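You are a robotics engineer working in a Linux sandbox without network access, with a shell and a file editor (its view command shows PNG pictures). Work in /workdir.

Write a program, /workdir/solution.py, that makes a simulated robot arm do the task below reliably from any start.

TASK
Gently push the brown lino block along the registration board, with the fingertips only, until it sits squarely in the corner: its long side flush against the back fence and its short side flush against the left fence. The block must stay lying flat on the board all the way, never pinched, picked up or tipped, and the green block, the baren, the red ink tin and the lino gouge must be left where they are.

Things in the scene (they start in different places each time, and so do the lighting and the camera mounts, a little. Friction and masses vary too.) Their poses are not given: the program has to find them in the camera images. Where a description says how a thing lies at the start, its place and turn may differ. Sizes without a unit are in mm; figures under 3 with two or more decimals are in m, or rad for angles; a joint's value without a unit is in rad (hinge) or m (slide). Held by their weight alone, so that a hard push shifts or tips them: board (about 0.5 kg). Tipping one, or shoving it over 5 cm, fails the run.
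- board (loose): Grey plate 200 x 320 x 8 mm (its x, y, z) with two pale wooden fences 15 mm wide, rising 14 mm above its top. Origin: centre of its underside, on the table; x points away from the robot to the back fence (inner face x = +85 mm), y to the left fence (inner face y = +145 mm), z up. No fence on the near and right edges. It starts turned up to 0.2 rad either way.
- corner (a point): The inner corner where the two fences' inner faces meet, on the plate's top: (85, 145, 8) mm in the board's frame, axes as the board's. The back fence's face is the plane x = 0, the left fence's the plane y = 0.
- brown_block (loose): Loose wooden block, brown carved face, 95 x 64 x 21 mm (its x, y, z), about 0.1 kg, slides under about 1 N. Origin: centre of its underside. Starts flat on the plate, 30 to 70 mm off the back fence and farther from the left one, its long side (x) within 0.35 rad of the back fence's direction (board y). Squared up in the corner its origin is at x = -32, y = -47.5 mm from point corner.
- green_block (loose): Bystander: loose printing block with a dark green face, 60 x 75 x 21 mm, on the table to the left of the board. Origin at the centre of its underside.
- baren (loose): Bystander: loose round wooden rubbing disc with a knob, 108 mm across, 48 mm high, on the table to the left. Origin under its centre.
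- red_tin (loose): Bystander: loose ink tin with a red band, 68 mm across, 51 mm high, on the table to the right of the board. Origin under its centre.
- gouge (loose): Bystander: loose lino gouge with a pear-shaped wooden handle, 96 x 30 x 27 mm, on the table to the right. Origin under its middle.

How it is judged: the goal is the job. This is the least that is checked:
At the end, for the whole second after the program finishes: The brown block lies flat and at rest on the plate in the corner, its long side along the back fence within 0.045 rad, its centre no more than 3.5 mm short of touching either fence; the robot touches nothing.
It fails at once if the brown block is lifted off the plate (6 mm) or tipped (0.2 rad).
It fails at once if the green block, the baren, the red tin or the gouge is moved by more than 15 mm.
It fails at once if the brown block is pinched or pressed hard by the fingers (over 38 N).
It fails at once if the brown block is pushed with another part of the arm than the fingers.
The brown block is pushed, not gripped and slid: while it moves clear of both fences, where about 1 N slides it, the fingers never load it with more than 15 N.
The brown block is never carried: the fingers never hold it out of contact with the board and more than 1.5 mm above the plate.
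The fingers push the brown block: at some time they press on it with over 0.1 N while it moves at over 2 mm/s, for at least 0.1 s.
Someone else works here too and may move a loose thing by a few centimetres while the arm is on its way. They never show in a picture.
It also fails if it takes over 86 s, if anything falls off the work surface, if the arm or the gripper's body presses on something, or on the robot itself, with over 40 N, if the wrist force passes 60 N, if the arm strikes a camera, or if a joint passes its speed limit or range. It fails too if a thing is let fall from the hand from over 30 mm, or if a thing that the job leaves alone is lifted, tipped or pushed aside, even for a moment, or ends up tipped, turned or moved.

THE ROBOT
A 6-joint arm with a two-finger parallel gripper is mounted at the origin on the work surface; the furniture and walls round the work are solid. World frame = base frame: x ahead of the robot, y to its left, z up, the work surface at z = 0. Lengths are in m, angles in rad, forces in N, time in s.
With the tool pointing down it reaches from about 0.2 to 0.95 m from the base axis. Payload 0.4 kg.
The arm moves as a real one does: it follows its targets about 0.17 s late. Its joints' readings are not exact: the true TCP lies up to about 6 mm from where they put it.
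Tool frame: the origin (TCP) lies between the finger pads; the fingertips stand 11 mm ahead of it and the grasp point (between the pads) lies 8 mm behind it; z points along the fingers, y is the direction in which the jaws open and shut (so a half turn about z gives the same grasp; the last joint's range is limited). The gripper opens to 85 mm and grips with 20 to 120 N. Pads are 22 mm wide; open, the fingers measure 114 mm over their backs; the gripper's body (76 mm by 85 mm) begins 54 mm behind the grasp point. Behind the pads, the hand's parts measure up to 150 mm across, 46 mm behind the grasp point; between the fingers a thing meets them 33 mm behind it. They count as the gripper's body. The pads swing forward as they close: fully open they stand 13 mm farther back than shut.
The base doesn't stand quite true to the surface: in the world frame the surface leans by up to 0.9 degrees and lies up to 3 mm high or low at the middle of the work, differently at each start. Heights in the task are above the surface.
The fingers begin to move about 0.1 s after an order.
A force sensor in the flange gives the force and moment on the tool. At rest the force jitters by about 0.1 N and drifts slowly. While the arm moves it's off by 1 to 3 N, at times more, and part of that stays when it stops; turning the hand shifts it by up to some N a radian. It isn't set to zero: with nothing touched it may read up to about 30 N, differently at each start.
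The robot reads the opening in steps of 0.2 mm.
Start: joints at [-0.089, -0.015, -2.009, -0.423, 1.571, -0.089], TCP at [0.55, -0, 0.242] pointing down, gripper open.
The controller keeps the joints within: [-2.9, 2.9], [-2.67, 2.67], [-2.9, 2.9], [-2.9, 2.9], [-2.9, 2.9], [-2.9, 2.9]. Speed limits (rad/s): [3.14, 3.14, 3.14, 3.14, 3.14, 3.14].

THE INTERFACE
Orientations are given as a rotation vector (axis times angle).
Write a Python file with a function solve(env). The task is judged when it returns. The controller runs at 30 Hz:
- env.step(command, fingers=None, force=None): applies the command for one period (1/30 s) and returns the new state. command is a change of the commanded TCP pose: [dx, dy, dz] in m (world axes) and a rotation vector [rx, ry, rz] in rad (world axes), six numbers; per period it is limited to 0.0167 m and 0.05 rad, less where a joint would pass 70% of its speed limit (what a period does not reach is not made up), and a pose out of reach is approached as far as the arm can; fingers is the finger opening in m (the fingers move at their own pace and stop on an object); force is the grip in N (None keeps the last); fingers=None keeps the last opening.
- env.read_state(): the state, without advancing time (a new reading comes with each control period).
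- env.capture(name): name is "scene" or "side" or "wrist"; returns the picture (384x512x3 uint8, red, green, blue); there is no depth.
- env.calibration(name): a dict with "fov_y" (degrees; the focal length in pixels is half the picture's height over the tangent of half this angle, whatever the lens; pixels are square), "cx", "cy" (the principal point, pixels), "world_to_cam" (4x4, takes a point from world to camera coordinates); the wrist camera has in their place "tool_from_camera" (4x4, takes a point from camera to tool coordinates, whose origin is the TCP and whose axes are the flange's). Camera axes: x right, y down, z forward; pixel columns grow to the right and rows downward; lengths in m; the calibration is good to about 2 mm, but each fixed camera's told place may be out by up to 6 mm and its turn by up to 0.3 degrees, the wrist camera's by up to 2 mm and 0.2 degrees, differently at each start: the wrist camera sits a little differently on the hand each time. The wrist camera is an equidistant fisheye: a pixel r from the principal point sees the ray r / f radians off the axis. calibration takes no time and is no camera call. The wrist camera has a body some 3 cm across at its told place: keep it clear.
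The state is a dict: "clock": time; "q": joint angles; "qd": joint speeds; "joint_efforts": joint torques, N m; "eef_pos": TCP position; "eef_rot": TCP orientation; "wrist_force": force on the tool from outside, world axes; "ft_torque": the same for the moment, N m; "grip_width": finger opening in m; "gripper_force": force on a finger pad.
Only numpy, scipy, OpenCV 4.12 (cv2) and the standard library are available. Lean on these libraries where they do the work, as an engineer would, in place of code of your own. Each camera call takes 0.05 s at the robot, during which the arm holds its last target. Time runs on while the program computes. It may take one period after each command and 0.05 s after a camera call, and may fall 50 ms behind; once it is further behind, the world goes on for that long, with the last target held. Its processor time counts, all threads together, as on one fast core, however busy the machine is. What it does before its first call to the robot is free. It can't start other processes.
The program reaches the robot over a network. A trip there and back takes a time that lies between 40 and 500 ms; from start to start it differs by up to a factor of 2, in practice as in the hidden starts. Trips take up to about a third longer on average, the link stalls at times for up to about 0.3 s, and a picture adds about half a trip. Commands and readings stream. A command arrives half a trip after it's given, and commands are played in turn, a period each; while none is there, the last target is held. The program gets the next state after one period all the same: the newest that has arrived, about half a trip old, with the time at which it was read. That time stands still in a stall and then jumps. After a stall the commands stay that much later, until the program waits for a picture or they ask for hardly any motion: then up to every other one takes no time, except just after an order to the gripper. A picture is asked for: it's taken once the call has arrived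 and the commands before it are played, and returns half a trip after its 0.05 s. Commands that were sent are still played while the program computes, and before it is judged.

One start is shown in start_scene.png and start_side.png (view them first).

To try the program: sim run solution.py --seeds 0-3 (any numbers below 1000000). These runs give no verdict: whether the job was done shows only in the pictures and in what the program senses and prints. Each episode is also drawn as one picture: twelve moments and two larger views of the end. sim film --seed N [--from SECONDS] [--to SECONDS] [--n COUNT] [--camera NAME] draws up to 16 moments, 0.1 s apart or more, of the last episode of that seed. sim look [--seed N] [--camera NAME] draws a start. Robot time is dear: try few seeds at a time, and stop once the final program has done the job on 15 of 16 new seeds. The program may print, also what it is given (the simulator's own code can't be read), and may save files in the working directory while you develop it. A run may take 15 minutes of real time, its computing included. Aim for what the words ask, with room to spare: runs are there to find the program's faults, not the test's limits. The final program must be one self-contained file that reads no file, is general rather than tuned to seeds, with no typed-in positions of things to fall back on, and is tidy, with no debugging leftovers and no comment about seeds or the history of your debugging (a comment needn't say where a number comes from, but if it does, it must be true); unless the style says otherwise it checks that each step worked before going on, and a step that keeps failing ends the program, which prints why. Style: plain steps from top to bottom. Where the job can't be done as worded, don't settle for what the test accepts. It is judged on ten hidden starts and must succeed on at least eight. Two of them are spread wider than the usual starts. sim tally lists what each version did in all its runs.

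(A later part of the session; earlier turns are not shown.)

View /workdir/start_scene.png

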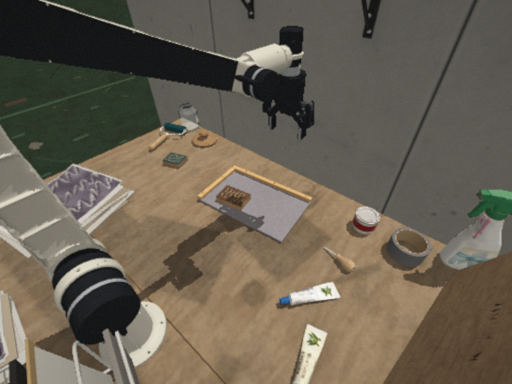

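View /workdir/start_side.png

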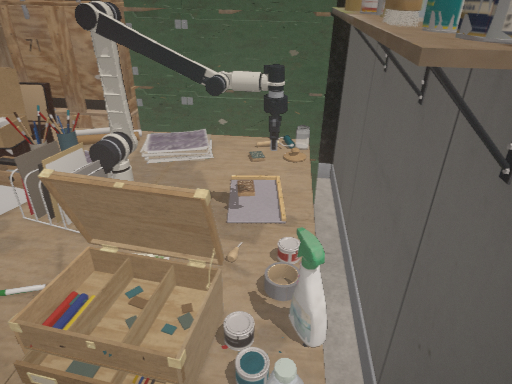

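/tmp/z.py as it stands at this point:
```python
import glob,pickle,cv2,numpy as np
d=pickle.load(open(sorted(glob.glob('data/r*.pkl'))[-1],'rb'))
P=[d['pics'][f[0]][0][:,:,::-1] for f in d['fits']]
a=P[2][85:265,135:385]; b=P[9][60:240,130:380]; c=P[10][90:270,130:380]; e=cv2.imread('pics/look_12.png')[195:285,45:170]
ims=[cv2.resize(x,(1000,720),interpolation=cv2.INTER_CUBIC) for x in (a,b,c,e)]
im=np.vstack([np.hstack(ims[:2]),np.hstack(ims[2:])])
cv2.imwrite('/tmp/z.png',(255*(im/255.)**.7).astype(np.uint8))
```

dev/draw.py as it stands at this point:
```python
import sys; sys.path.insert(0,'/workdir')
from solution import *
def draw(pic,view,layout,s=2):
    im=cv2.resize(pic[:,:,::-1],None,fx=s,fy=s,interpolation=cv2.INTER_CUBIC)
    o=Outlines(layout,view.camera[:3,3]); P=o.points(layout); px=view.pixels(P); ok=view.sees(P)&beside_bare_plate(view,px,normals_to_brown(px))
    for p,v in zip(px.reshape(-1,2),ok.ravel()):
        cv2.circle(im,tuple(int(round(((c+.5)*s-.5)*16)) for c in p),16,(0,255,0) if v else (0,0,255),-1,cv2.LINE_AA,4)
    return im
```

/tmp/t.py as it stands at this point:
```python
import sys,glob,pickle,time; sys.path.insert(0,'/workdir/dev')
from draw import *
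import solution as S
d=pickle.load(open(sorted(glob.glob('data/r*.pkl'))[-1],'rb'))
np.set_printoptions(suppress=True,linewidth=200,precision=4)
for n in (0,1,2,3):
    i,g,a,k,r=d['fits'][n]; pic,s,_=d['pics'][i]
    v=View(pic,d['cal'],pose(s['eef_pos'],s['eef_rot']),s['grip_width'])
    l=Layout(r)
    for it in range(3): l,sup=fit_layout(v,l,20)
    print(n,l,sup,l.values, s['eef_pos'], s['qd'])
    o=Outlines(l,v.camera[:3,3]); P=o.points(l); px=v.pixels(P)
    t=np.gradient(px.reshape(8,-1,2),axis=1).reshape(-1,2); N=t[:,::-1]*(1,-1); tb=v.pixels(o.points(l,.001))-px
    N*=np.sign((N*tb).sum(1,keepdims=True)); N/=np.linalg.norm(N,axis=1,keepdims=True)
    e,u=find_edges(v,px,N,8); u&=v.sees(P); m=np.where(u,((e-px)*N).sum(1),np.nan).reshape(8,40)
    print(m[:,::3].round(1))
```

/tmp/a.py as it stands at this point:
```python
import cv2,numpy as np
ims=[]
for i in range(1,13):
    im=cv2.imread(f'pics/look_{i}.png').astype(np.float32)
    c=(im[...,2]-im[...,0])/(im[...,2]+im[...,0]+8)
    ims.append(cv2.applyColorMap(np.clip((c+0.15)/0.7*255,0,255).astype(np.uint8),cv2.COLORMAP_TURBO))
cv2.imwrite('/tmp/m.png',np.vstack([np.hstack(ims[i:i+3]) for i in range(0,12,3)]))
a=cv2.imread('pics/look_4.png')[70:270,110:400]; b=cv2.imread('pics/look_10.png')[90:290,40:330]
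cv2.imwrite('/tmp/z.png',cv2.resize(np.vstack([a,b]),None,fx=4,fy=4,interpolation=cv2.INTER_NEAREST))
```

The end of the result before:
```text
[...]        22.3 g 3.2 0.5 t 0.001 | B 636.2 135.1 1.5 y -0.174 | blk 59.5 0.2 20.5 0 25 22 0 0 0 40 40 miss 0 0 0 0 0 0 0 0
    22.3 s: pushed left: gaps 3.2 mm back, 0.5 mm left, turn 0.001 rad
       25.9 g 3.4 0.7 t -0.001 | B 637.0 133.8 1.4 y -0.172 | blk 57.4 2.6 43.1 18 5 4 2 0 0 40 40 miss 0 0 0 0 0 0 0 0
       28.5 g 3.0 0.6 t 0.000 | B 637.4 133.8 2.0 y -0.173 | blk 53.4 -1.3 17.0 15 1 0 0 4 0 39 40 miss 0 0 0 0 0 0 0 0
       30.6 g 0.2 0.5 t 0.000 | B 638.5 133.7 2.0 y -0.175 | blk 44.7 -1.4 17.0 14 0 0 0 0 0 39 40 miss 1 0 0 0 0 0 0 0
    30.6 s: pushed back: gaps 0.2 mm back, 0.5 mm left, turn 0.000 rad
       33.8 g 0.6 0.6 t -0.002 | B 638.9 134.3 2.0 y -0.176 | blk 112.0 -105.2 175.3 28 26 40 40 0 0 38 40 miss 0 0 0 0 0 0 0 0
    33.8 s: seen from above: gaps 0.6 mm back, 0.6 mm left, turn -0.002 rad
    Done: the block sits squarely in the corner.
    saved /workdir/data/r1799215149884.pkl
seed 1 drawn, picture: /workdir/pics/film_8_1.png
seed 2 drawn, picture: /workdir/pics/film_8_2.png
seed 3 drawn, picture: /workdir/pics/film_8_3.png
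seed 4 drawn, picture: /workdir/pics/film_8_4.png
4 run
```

```bash
cd /workdir; cat > /tmp/z.py <<'E'
import glob,pickle,cv2,numpy as np
ims=[]
for f in sorted(glob.glob('data/r*.pkl'))[-4:]:
    d=pickle.load(open(f,'rb')); P=[d['pics'][x[0]][0][:,:,::-1] for x in d['fits']]
    ims.append(np.hstack([cv2.resize(P[6][0:200,150:400],(625,500),interpolation=cv2.INTER_CUBIC),cv2.resize(P[-2][70:270,130:380],(625,500),interpolation=cv2.INTER_CUBIC),cv2.resize(P[-1][25:125,85:210],(625,500),interpolation=cv2.INTER_CUBIC)]))
cv2.imwrite('/tmp/z.png',np.vstack(ims))
E
python3 /tmp/z.py
```

View /tmp/z.png

View /workdir/pics/film_8_3.png

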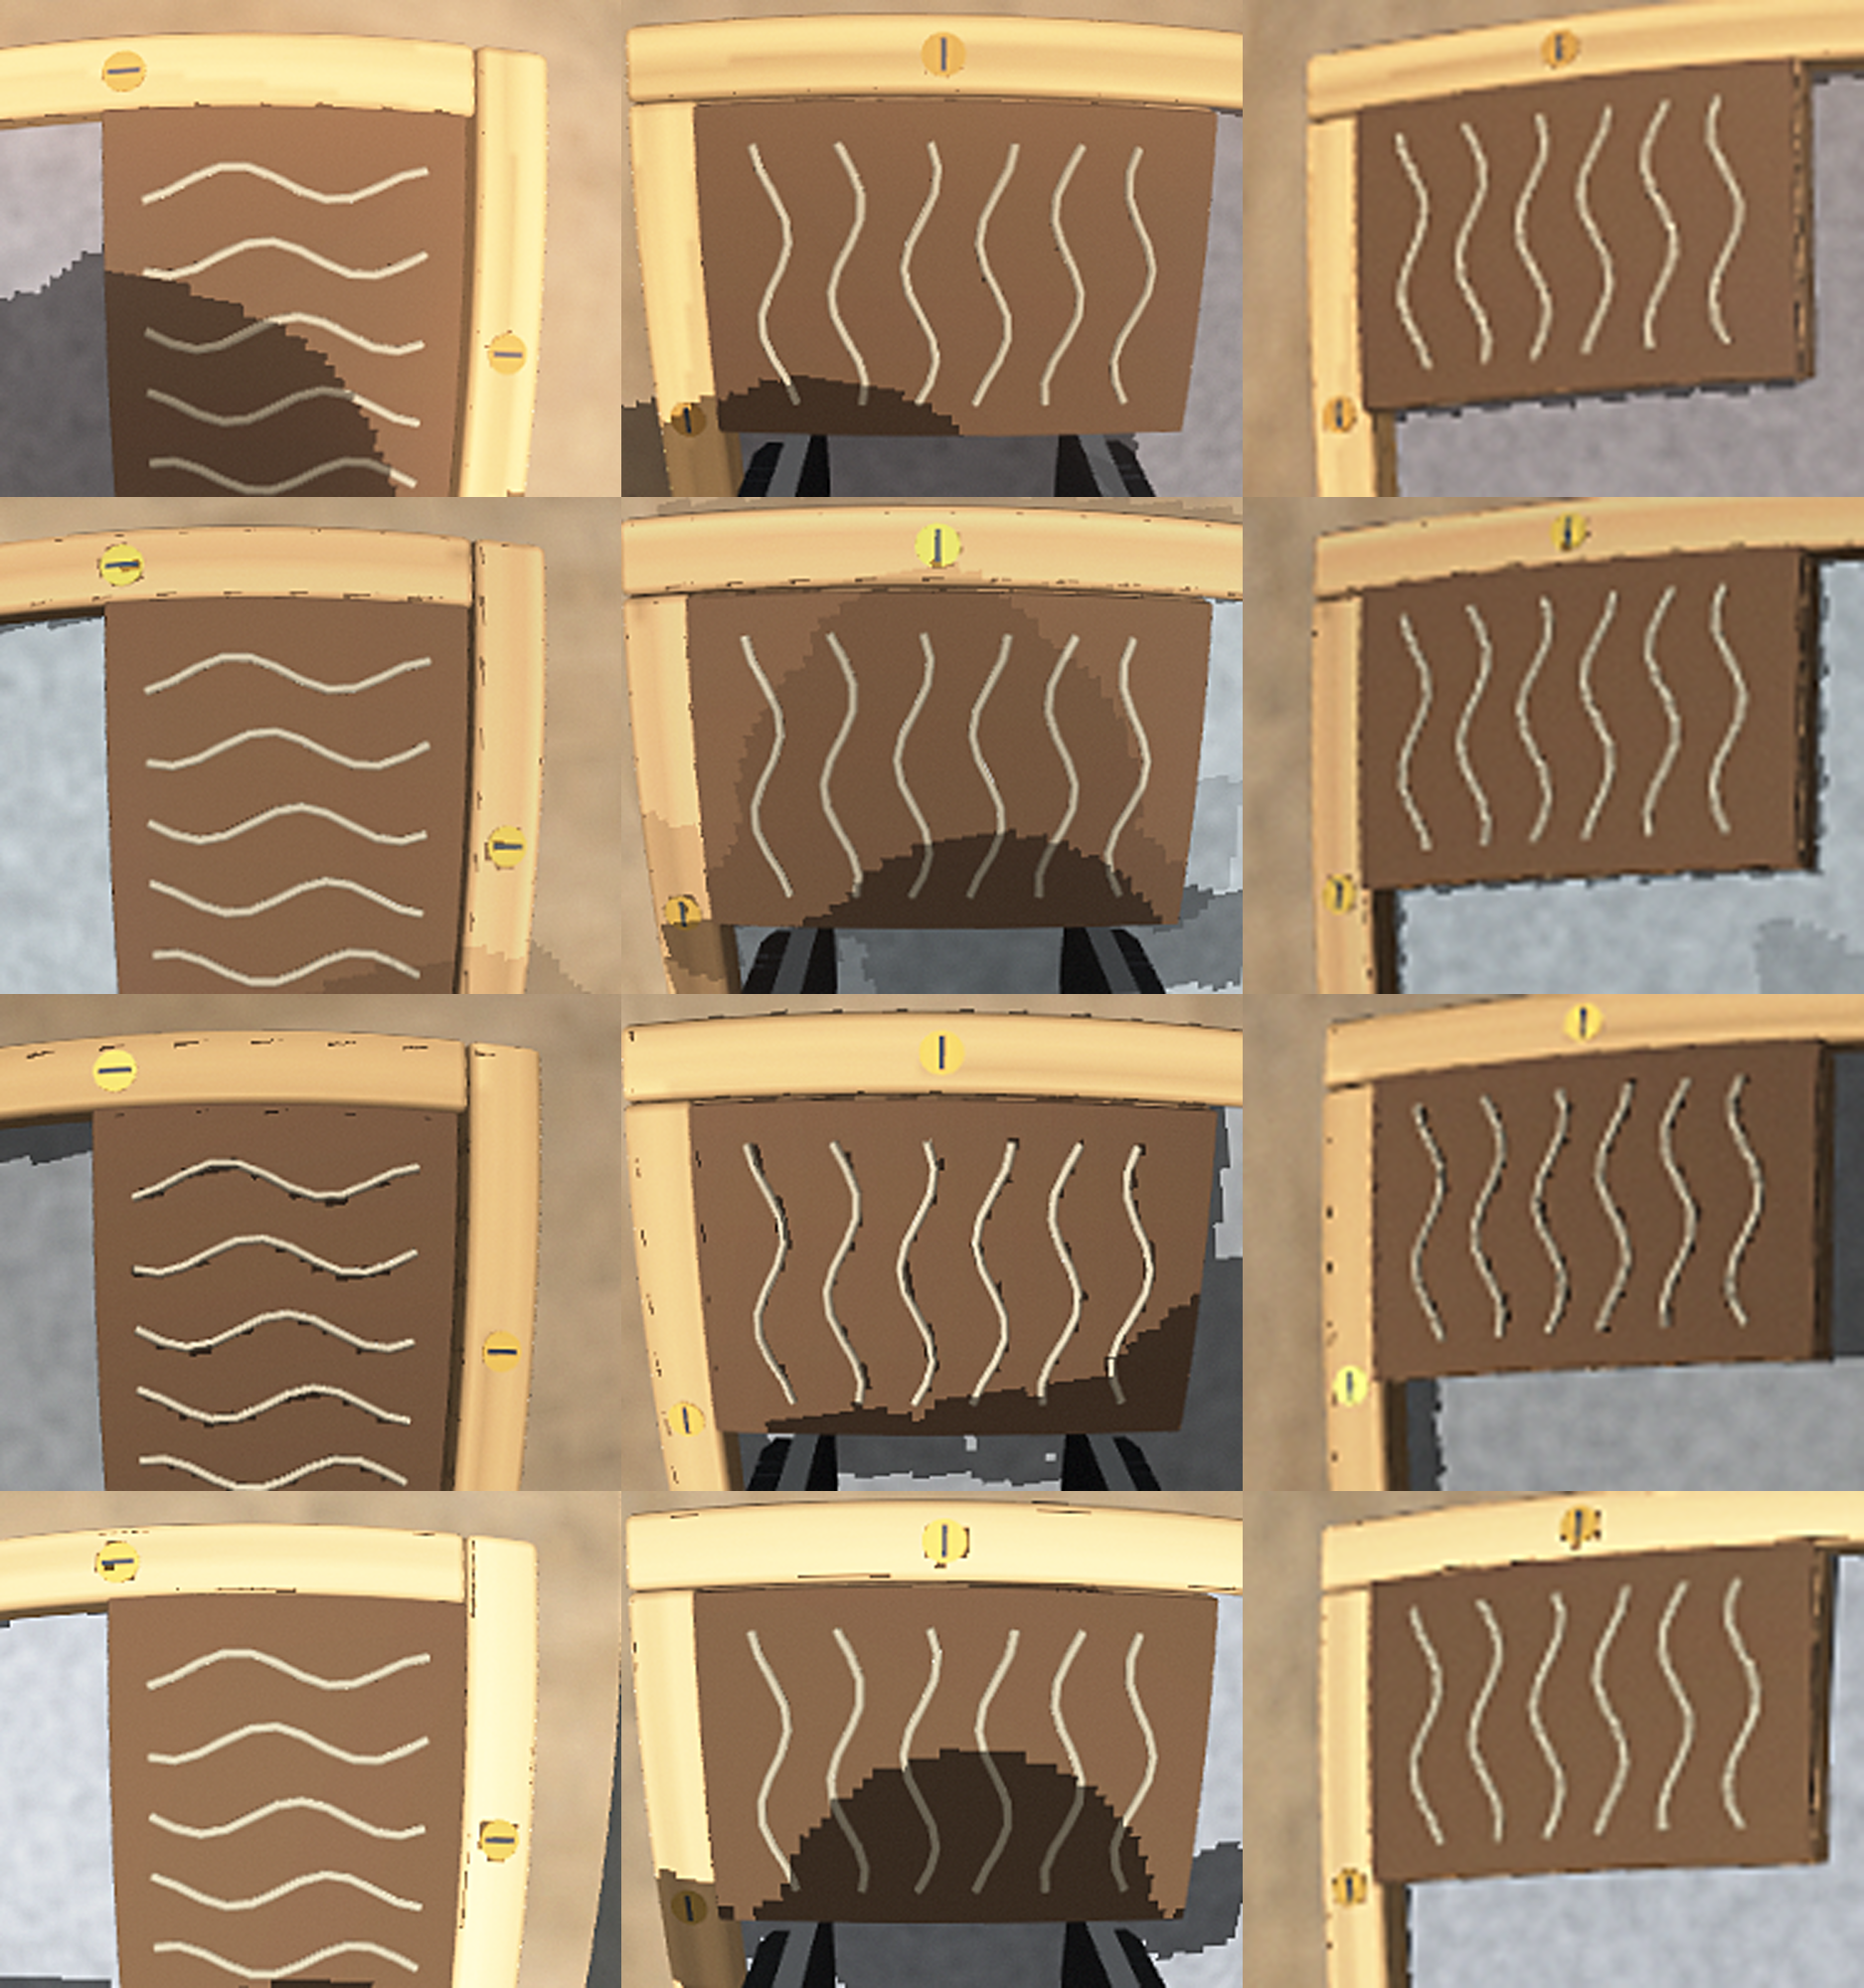

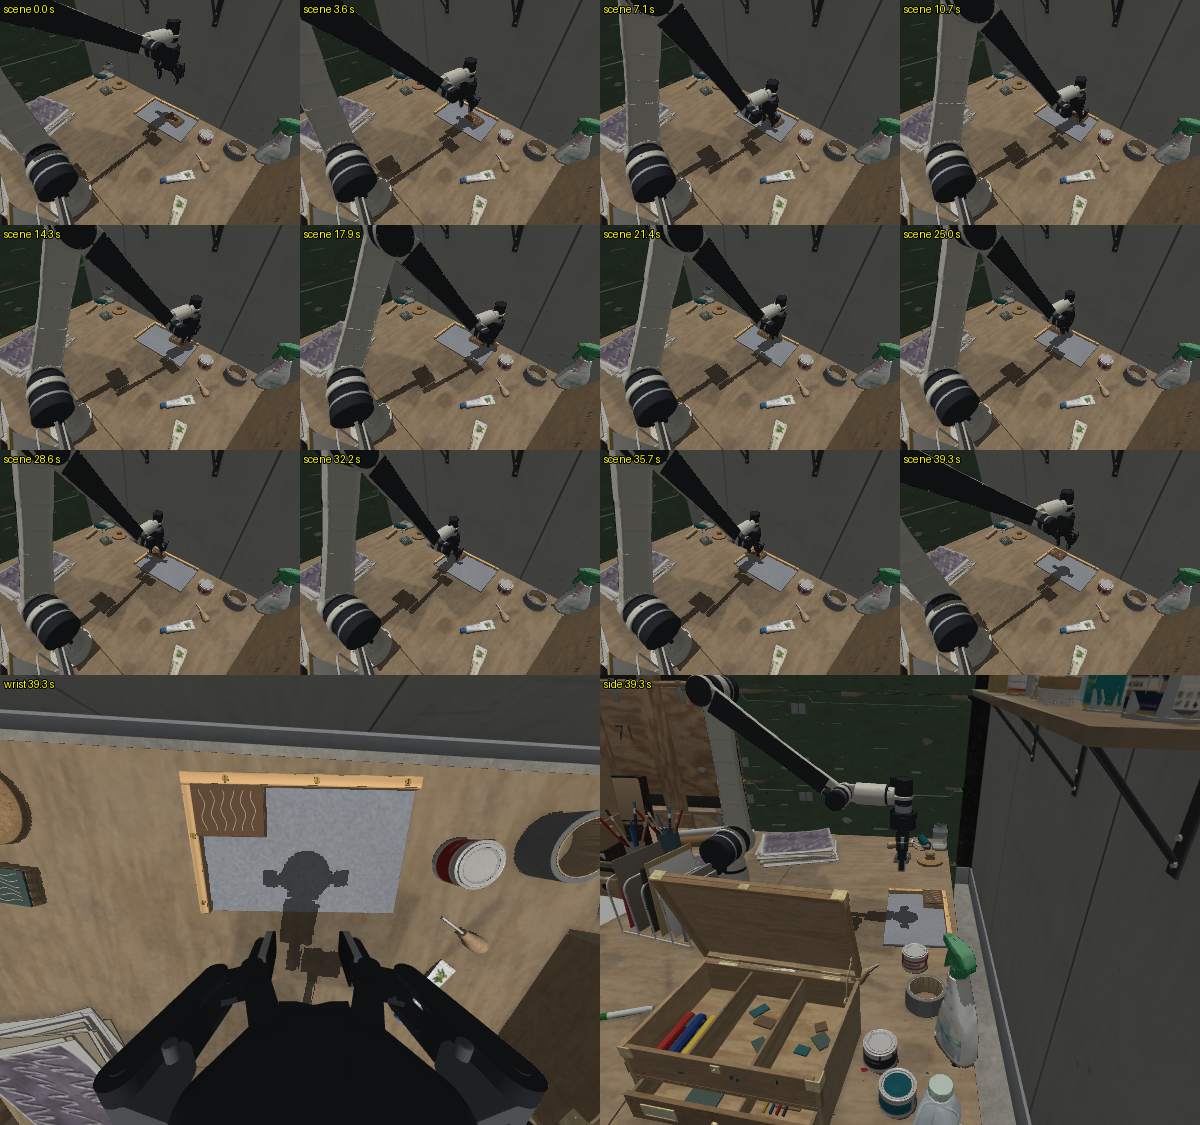

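```bash
cd /workdir; rm pics/look_*; for s in $(seq 100 159); do sim look --seed $s --camera wrist; done | tail -2; ls pics | head -70 | tr '\n' ' '
```

```bash
cd /workdir; cat > dev/perturb.py <<'E'
import sys,glob,pickle; sys.path.insert(0,'/workdir/dev')
from draw import *
rng=np.random.default_rng(0); from collections import Counter
C=Counter()
for f in sorted(glob.glob('data/r*.pkl'))[-4:]:
    d=pickle.load(open(f,'rb'))
    for n,(i,g,a,k,r) in enumerate(d['fits']):
        if n not in (1,2,4,5,7): continue
        pic,s,_=d['pics'][i]; v=View(pic,d['cal'],pose(s['eef_pos'],s['eef_rot']),s['grip_width'])
        for t in range(24):
            g=r.copy(); a=rng.uniform(0,6.3); m=rng.uniform(.004,.04)*np.array([np.cos(a),np.sin(a)]); kind=('block','board+block','board')[t%3]
            if kind=='block': g[6:8]+=m; g[8]+=rng.normal(0,.1)
            else:
                g[:2]+=m; g[5]+=rng.normal(0,.03)
                if kind=='board': g[6:8]=apply(np.linalg.inv(Layout(g).board),Layout(r).block[:3,3])[:2]; g[8]=r[8]+r[5]-g[5]
            l,ex,co=fit_layout(v,Layout(g),1)
            eb=np.abs(l.block[:3,3]-Layout(r).block[:3,3]).max(); eg=np.abs(l.gaps-Layout(r).gaps)
            res='rejected' if not outlines_match(ex,co) else 'right' if eb<.003 and eg.max()<.004 else 'WRONG'
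            C[n,kind,res]+=1
            if res=='WRONG': print(n,kind,(m*1e3).round(),round(eb*1e3,1),(eg*1e3).round(1),ex,ex-co)
for k in sorted(C): print(k,C[k])
E
OMP_NUM_THREADS=1 python3 dev/perturb.py
cat > dev/forces.py <<'E'
import sys,glob,pickle; sys.path.insert(0,'/workdir/dev')
from draw import *
for f in sorted(glob.glob('data/r*.pkl'))[-int(sys.argv[1]):]:
    d=pickle.load(open(f,'rb')); F=np.array([pose(rotvec=s['eef_rot'])[:3,:3].T@s['wrist_force'] for c,s in d['log']]); n=[p[2] for p in d['pics']]
    print([round(float(np.linalg.norm(F[a:b]-F[a],axis=1).max()),1) for a,b in zip(n,n[1:])])
E
python3 dev/forces.py 4
```

```text
picture: /workdir/pics/look_71.png
picture: /workdir/pics/look_72.png
film_2_0.png film_4_3.png film_4_4.png film_8_1.png film_8_2.png film_8_3.png film_8_4.png look_13.png look_14.png look_15.png look_16.png look_17.png look_18.png look_19.png look_20.png look_21.png look_22.png look_23.png look_24.png look_25.png look_26.png look_27.png look_28.png look_29.png look_30.png look_31.png look_32.png look_33.png look_34.png look_35.png look_36.png look_37.png look_38.png look_39.png look_40.png look_41.png look_42.png look_43.png look_44.png look_45.png look_46.png look_47.png look_48.png look_49.png look_50.png look_51.png look_52.png look_53.png look_54.png look_55.png look_56.png look_57.png look_58.png look_59.png look_60.png look_61.png look_62.png look_63.png look_64.png look_65.png look_66.png look_67.png look_68.png look_69.png look_70.png look_71.png look_72.png
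```

```text
1 board [21. 16.] 0.1 [23.7  0.1] [ 0 32 26 30 40 40  0 38] [ 0  0 26  0  0  0  0  0]
4 board+block [ 4. -5.] 0.0 [0.  4.1] [ 6  0 31  0  0 40 40 40] [1 0 0 0 0 0 0 0]
4 board [-20.   9.] 0.0 [ 0.  12.2] [ 6  0 30  0  0 40 40 40] [0 0 0 0 0 0 0 0]
4 board [-22.  33.] 0.0 [ 0.  36.1] [ 6  0 30  0  0 40 40 40] [0 0 0 0 0 0 0 0]
4 board [  0. -35.] 0.1 [ 0.  34.1] [ 5  2 30  0  0 40 40 40] [0 2 0 0 0 0 0 0]
4 board [-23. -10.] 0.1 [0.1 5.6] [ 5  0 31  0  0 40 40 40] [0 0 0 0 0 0 0 0]
4 board [  6. -39.] 0.0 [ 0.1 38.9] [ 5  6 30  0  0 40 40 40] [0 6 0 0 0 0 0 0]
7 board [-13. -31.] 0.0 [ 0.5 27.9] [18  5  4  0  0  0 28 40] [2 5 1 0 0 0 0 0]
7 board [ 16. -37.] 0.0 [ 0.3 38.2] [18  5  5  0 13  0 25 40] [0 5 2 0 0 0 0 0]
7 board [-16. -21.] 0.1 [ 0.5 18. ] [18  5  5  0  0  0 33 40] [0 5 1 0 0 0 0 0]
4 board+block [-8. -4.] 0.1 [0.  4.5] [ 6  0 31  0  0 40 40 40] [1 0 0 0 0 0 0 0]
4 board [-29.  12.] 0.1 [0.2 7.7] [ 6  0 31  0  0 40 40 40] [2 0 0 0 0 0 0 0]
4 board [-1.  9.] 0.0 [0.1 9.4] [ 6  0 30  0  0 40 40 40] [0 0 0 0 0 0 0 0]
4 board [-25.  -2.] 0.0 [0.  5.9] [ 6  0 30  0  0 40 40 40] [0 0 0 0 0 0 0 0]
4 board [-13.   8.] 0.1 [0.  6.1] [ 5  0 31  0  0 40 40 40] [0 0 0 0 0 0 0 0]
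4 board [-25. -26.] 0.1 [ 0.  30.4] [ 5  0 30  0  0 40 40 40] [0 0 0 0 0 0 0 0]
4 board [17.  2.] 0.0 [0.1 6. ] [ 5  0 31  0  0 40 40 40] [0 0 0 0 0 0 0 0]
5 board [ 0. 33.] 0.0 [ 0.1 32.9] [ 3  1 28  0  0 40 40 40] [2 1 4 0 0 0 0 0]
7 board [-5. 18.] 0.2 [ 0.3 16.4] [18  5  3  2  0  0 40 40] [0 5 0 2 0 0 0 0]
7 board [ -2. -35.] 0.3 [ 0.2 34.6] [18  6  4  0  0  0 26 40] [0 6 0 0 0 0 0 0]
4 board [-20. -11.] 0.0 [ 0.1 14.1] [ 5  0 31  0  0 40 40 40] [0 0 0 0 0 0 0 0]
4 board [-6. 22.] 0.1 [ 0. 21.] [ 6  0 28  6  0 40 40 40] [0 0 0 6 0 0 0 0]
4 board [14. -7.] 0.0 [0.  4.7] [ 5  0 30  0  0 40 40 40] [0 0 0 0 0 0 0 0]
4 board+block [-11.   9.] 0.0 [0.1 5.9] [ 6  0 30  0  0 40 40 40] [0 0 0 0 0 0 0 0]
4 board [-22. -29.] 0.0 [ 0.1 32.6] [ 6  0 30  0  0 40 40 40] [0 0 0 0 0 0 0 0]
4 board [  6. -13.] 0.0 [ 0.  11.9] [ 5  0 30  0  0 40 40 40] [0 0 0 0 0 0 0 0]
4 board [-12. -27.] 0.0 [ 0.  28.3] [ 5  0 31  0  0 40 40 40] [0 0 0 0 0 0 0 0]
7 board [-15. -26.] 0.1 [ 0.  28.3] [24  5  5  0 27  0 28 40] [0 5 1 0 0 0 0 0]
7 board [-10. -17.] 0.1 [ 0.2 19.4] [20  5  5  0 26  0 32 40] [0 5 1 0 0 0 0 0]
4 board [-10. -32.] 0.0 [ 0.  31.7] [ 7  0 29  3  0 40 40 40] [1 0 4 3 0 0 0 0]
4 board [  1. -16.] 0.0 [ 0.  16.6] [ 7  0 27  8  0 40 40 40] [1 0 2 8 0 0 0 0]
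7 board [ 15. -16.] 0.1 [ 0.1 16.7] [18  5  5  0  0  0 33 40] [0 5 1 0 0 0 0 0]
7 board [-10. -14.] 0.0 [ 0.4 14. ] [18  5  4  0  0  0 34 40] [0 5 0 0 0 0 0 0]
(1, 'block', 'rejected') 26
(1, 'block', 'right') 6
(1, 'board', 'WRONG') 1
(1, 'board', 'rejected') 16
(1, 'board', 'right') 15
(1, 'board+block', 'rejected') 24
(1, 'board+block', 'right') 8
(2, 'block', 'rejected') 26
(2, 'block', 'right') 6
(2, 'board', 'rejected') 17
(2, 'board', 'right') 15
(2, 'board+block', 'rejected') 28
(2, 'board+block', 'right') 4
(4, 'block', 'rejected') 24
(4, 'block', 'right') 8
(4, 'board', 'WRONG') 19
(4, 'board', 'rejected') 9
(4, 'board', 'right') 4
(4, 'board+block', 'WRONG') 3
(4, 'board+block', 'rejected') 21
(4, 'board+block', 'right') 8
(5, 'block', 'rejected') 20
(5, 'block', 'right') 12
(5, 'board', 'WRONG') 1
(5, 'board', 'rejected') 15
(5, 'board', 'right') 16
(5, 'board+block', 'rejected') 27
(5, 'board+block', 'right') 5
(7, 'block', 'rejected') 26
(7, 'block', 'right') 6
(7, 'board', 'WRONG') 9
(7, 'board', 'rejected') 12
(7, 'board', 'right') 11
(7, 'board+block', 'rejected') 22
(7, 'board+block', 'right') 10
[3.1, 2.0, 1.6, 0.8, 5.7, 1.7, 0.8, 3.9, 1.2, 3.2, 3.2]
[1.8, 2.6, 2.3, 0.9, 6.1, 1.7, 1.4, 3.8, 1.3, 2.1, 4.0]
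[1.9, 2.0, 1.9, 0.8, 5.3, 1.2, 0.9, 4.9, 1.0, 1.8, 4.0]
[1.6, 1.3, 0.4, 1.3, 1.0, 2.5, 0.3, 1.7, 1.1, 4.7, 0.7, 2.2, 2.9]
```

```bash
cd /workdir; cat > /tmp/t.py <<'E'
import sys,glob,pickle,time; sys.path.insert(0,'/workdir/dev')
from draw import *
d=pickle.load(open(glob.glob('data/p*.pkl')[0],'rb')); s=d['s']
ims=[]
for i in range(60):
    pic=cv2.imread(f'pics/look_{13+i}.png')[:,:,::-1]
    v=View(pic,d['cwrist'],pose(s['eef_pos'],s['eef_rot']),0.085)
    g=find_layout(v); l,ex,co=fit_layout(v,g,5)
    f=apply(l.board,np.c_[np.full(30,.0075),np.linspace(-.29,-.01,30),np.full(30,.014)])[None]
    p=apply(l.board,np.c_[np.full(30,-.02),np.linspace(-.29,-.01,30),np.full(30,.0)])[None]
    wf=v.sample(v.pixels(f)); wp=v.sample(v.pixels(p)); px=v.pixels(p)[0].astype(int)
    print(100+i,l,l.values[[0,1,5]].round(2),outlines_match(ex,co),(ex-co).sum(),'fence %.2f plate %.2f table %.2f'%(np.median(wf),np.median(wp),np.median(v.warmth[60:240])),'lum',np.median(pic[px[:,1],px[:,0]]))
    im=draw(pic,v,l,1)[20:320]; cv2.putText(im,str(100+i),(5,20),0,.7,(255,255,255),2); ims.append(cv2.resize(im,None,fx=.64,fy=.64,interpolation=cv2.INTER_AREA))
cv2.imwrite('/tmp/m.png',np.vstack([np.hstack(ims[i:i+6]) for i in range(0,60,6)]))
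E
OMP_NUM_THREADS=1 python3 /tmp/t.py
```

View /tmp/m.png

```text
100 gaps 41.8 mm back, 122.6 mm left, turn -0.069 rad [ 0.64  0.12 -0.19] True 0 fence 0.29 plate 0.02 table 0.20 lum 139.0
101 gaps 66.1 mm back, 82.5 mm left, turn -0.058 rad [0.64 0.21 0.03] True 0 fence 0.27 plate -0.03 table 0.18 lum 167.0
102 gaps 75.2 mm back, 50.5 mm left, turn 0.060 rad [ 0.63  0.22 -0.09] True 0 fence 0.24 plate -0.01 table 0.18 lum 151.0
103 gaps 47.9 mm back, 165.2 mm left, turn 0.029 rad [0.48 0.22 0.13] True 0 fence 0.20 plate -0.01 table 0.17 lum 159.5
104 gaps 75.6 mm back, 152.5 mm left, turn 0.017 rad [ 0.61  0.2  -0.16] True 0 fence 0.25 plate -0.02 table 0.18 lum 158.0
105 gaps 61.4 mm back, 166.4 mm left, turn 0.177 rad [ 0.6   0.33 -0.  ] True 0 fence 0.24 plate -0.03 table 0.18 lum 164.0
106 gaps 98.8 mm back, 135.3 mm left, turn -0.209 rad [ 0.57  0.12 -0.02] True 2 fence 0.26 plate -0.01 table 0.18 lum 169.0
107 gaps 59.2 mm back, 148.9 mm left, turn 0.750 rad [0.64 0.13 0.09] True 0 fence 0.28 plate -0.03 table 0.19 lum 140.0
108 gaps 50.0 mm back, 154.6 mm left, turn 0.466 rad [ 0.66  0.18 -0.07] True 0 fence 0.24 plate 0.00 table 0.18 lum 154.0
109 gaps 34.7 mm back, 153.1 mm left, turn -0.049 rad [ 0.64  0.23 -0.08] True 0 fence 0.26 plate -0.01 table 0.18 lum 171.5
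110 gaps 90.5 mm back, 151.9 mm left, turn -0.319 rad [ 0.54  0.3  -0.  ] True 0 fence 0.28 plate -0.01 table 0.20 lum 152.0
111 gaps 50.4 mm back, 165.8 mm left, turn 0.305 rad [0.54 0.17 0.06] True 0 fence 0.28 plate 0.01 table 0.22 lum 158.5
112 gaps 100.2 mm back, 110.5 mm left, turn -0.144 rad [ 0.63  0.26 -0.2 ] True 0 fence 0.30 plate -0.01 table 0.19 lum 186.5
113 gaps 82.7 mm back, 177.6 mm left, turn -0.052 rad [0.56 0.08 0.04] True 0 fence 0.26 plate -0.01 table 0.18 lum 171.0
114 gaps 52.7 mm back, 58.1 mm left, turn 0.089 rad [0.53 0.25 0.08] True 1 fence 0.20 plate 0.01 table 0.19 lum 167.0
115 gaps 95.4 mm back, 174.7 mm left, turn -0.095 rad [0.54 0.29 0.12] True 0 fence 0.26 plate -0.03 table 0.19 lum 167.5
116 gaps 47.2 mm back, 173.6 mm left, turn 0.201 rad [0.58 0.24 0.17] True 0 fence 0.27 plate 0.00 table 0.19 lum 177.5
117 gaps 88.6 mm back, 161.7 mm left, turn -0.357 rad [ 0.61  0.22 -0.07] True 0 fence 0.29 plate -0.01 table 0.19 lum 157.0
118 gaps 57.6 mm back, 184.7 mm left, turn 0.577 rad [ 0.57  0.36 -0.13] True 0 fence 0.24 plate -0.02 table 0.18 lum 183.5
119 gaps 82.3 mm back, 177.6 mm left, turn -0.644 rad [ 0.61  0.26 -0.16] True 0 fence 0.24 plate -0.03 table 0.17 lum 163.0
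120 gaps 98.0 mm back, 49.7 mm left, turn -0.248 rad [0.58 0.11 0.06] True 0 fence 0.27 plate -0.01 table 0.18 lum 156.0
121 gaps 66.2 mm back, 39.6 mm left, turn -0.313 rad [0.53 0.14 0.03] True 1 fence 0.23 plate -0.04 table 0.17 lum 165.0
122 gaps 51.3 mm back, 145.8 mm left, turn -0.339 rad [ 0.63  0.13 -0.12] True 0 fence 0.28 plate -0.01 table 0.20 lum 146.0
123 gaps 68.8 mm back, 91.3 mm left, turn -0.219 rad [ 0.55  0.16 -0.13] True 0 fence 0.30 plate -0.03 table 0.20 lum 131.0
124 gaps 97.6 mm back, 78.8 mm left, turn -0.146 rad [0.63 0.23 0.09] True 0 fence 0.25 plate -0.02 table 0.19 lum 155.5
125 gaps 81.8 mm back, 135.4 mm left, turn 0.214 rad [ 0.67  0.25 -0.14] True 0 fence 0.29 plate 0.00 table 0.21 lum 159.0
126 gaps 45.1 mm back, 153.8 mm left, turn 0.132 rad [0.54 0.18 0.19] True 0 fence 0.27 plate -0.00 table 0.19 lum 140.0
127 gaps 91.9 mm back, 164.8 mm left, turn 0.030 rad [0.6  0.14 0.16] True 0 fence 0.23 plate -0.03 table 0.17 lum 169.5
128 gaps 58.8 mm back, 84.2 mm left, turn 0.485 rad [ 0.62  0.18 -0.05] True 0 fence 0.25 plate -0.03 table 0.17 lum 167.0
129 gaps 55.2 mm back, 173.3 mm left, turn -0.034 rad [0.52 0.17 0.15] True 0 fence 0.26 plate 0.00 table 0.19 lum 161.0
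130 gaps 98.6 mm back, 52.4 mm left, turn -0.104 rad [ 0.65  0.11 -0.04] True 0 fence 0.25 plate -0.03 table 0.17 lum 180.0
131 gaps 65.4 mm back, 127.7 mm left, turn 0.066 rad [ 0.54  0.31 -0.15] True 1 fence 0.30 plate -0.01 table 0.20 lum 156.0
132 gaps 77.0 mm back, 189.1 mm left, turn 0.155 rad [0.52 0.19 0.15] True 0 fence 0.25 plate -0.00 table 0.20 lum 162.5
133 gaps 59.4 mm back, 71.0 mm left, turn 0.526 rad [0.55 0.28 0.02] True 0 fence 0.26 plate -0.01 table 0.20 lum 155.0
134 gaps 99.4 mm back, 39.5 mm left, turn 0.002 rad [0.55 0.13 0.1 ] True 1 fence 0.28 plate 0.02 table 0.21 lum 152.0
135 gaps 58.4 mm back, 151.7 mm left, turn -0.356 rad [0.56 0.18 0.19] True 1 fence 0.30 plate 0.02 table 0.22 lum 170.0
136 gaps 47.4 mm back, 44.4 mm left, turn 0.241 rad [ 0.62  0.21 -0.06] True 0 fence 0.27 plate -0.00 table 0.19 lum 159.0
137 gaps 49.9 mm back, 115.6 mm left, turn -0.456 rad [0.64 0.17 0.04] True 0 fence 0.30 plate -0.00 table 0.20 lum 151.0
138 gaps 97.8 mm back, 72.1 mm left, turn -0.304 rad [0.53 0.23 0.17] True 0 fence 0.27 plate 0.00 table 0.19 lum 163.0
139 gaps 48.7 mm back, 140.7 mm left, turn -0.074 rad [ 0.61  0.25 -0.18] True 0 fence 0.25 plate -0.00 table 0.19 lum 187.0
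140 gaps 80.2 mm back, 137.7 mm left, turn 0.140 rad [ 0.56  0.21 -0.12] True 0 fence 0.27 plate -0.01 table 0.18 lum 124.0
141 gaps 86.0 mm back, 144.2 mm left, turn -0.066 rad [ 0.54  0.32 -0.14] False 0 fence 0.30 plate 0.02 table 0.21 lum 146.0
142 gaps 84.5 mm back, 176.5 mm left, turn -0.270 rad [0.58 0.23 0.18] True 0 fence 0.30 plate -0.00 table 0.20 lum 150.0
143 gaps 70.4 mm back, 180.8 mm left, turn -0.272 rad [0.59 0.36 0.05] True 1 fence 0.21 plate -0.01 table 0.18 lum 174.0
144 gaps 70.0 mm back, 139.7 mm left, turn 0.235 rad [ 0.6   0.07 -0.17] True 0 fence 0.27 plate -0.02 table 0.20 lum 167.0
145 gaps 55.9 mm back, 93.2 mm left, turn 0.476 rad [ 0.53  0.1  -0.12] True 1 fence 0.29 plate -0.01 table 0.20 lum 142.5
146 gaps 86.2 mm back, 149.5 mm left, turn 0.527 rad [ 0.62  0.26 -0.07] True 0 fence 0.27 plate -0.03 table 0.18 lum 147.0
147 gaps 77.9 mm back, 175.0 mm left, turn -0.139 rad [0.57 0.2  0.01] True 0 fence 0.27 plate -0.01 table 0.20 lum 82.0
148 gaps 100.3 mm back, 42.3 mm left, turn -0.047 rad [0.58 0.17 0.06] True 0 fence 0.28 plate 0.00 table 0.19 lum 164.0
149 gaps 82.0 mm back, 173.8 mm left, turn 0.462 rad [0.63 0.21 0.08] True 0 fence 0.27 plate -0.02 table 0.18 lum 148.0
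150 gaps 47.9 mm back, 83.0 mm left, turn 0.030 rad [ 0.53  0.22 -0.07] True 1 fence 0.29 plate 0.00 table 0.19 lum 149.0
151 gaps 59.7 mm back, 194.2 mm left, turn -0.128 rad [0.51 0.27 0.07] True 0 fence 0.25 plate -0.01 table 0.18 lum 147.0
152 gaps 82.1 mm back, 132.0 mm left, turn -0.393 rad [0.57 0.27 0.  ] True 0 fence 0.29 plate 0.00 table 0.20 lum 155.5
153 gaps 43.3 mm back, 108.2 mm left, turn -0.263 rad [0.54 0.31 0.13] True 0 fence 0.28 plate -0.01 table 0.19 lum 170.0
154 gaps 46.2 mm back, 171.6 mm left, turn -0.004 rad [ 0.65  0.26 -0.13] True 0 fence 0.26 plate -0.03 table 0.18 lum 154.0
155 gaps 96.9 mm back, 160.9 mm left, turn 0.305 rad [0.54 0.28 0.05] True 2 fence 0.22 plate 0.01 table 0.20 lum 149.5
156 gaps 90.4 mm back, 107.6 mm left, turn 0.471 rad [ 0.61  0.06 -0.18] True 0 fence 0.29 plate 0.01 table 0.21 lum 149.0
157 gaps 78.8 mm back, 161.8 mm left, turn 0.031 rad [ 0.61  0.3  -0.13] True 0 fence 0.26 plate -0.04 table 0.15 lum 180.0
158 gaps 94.4 mm back, 143.1 mm left, turn 0.015 rad [0.62 0.23 0.03] True 0 fence 0.26 plate -0.02 table 0.18 lum 154.0
159 gaps 49.9 mm back, 155.5 mm left, turn 0.361 rad [ 0.61  0.22 -0.09] True 0 fence 0.26 plate 0.01 table 0.21 lum 163.5
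```

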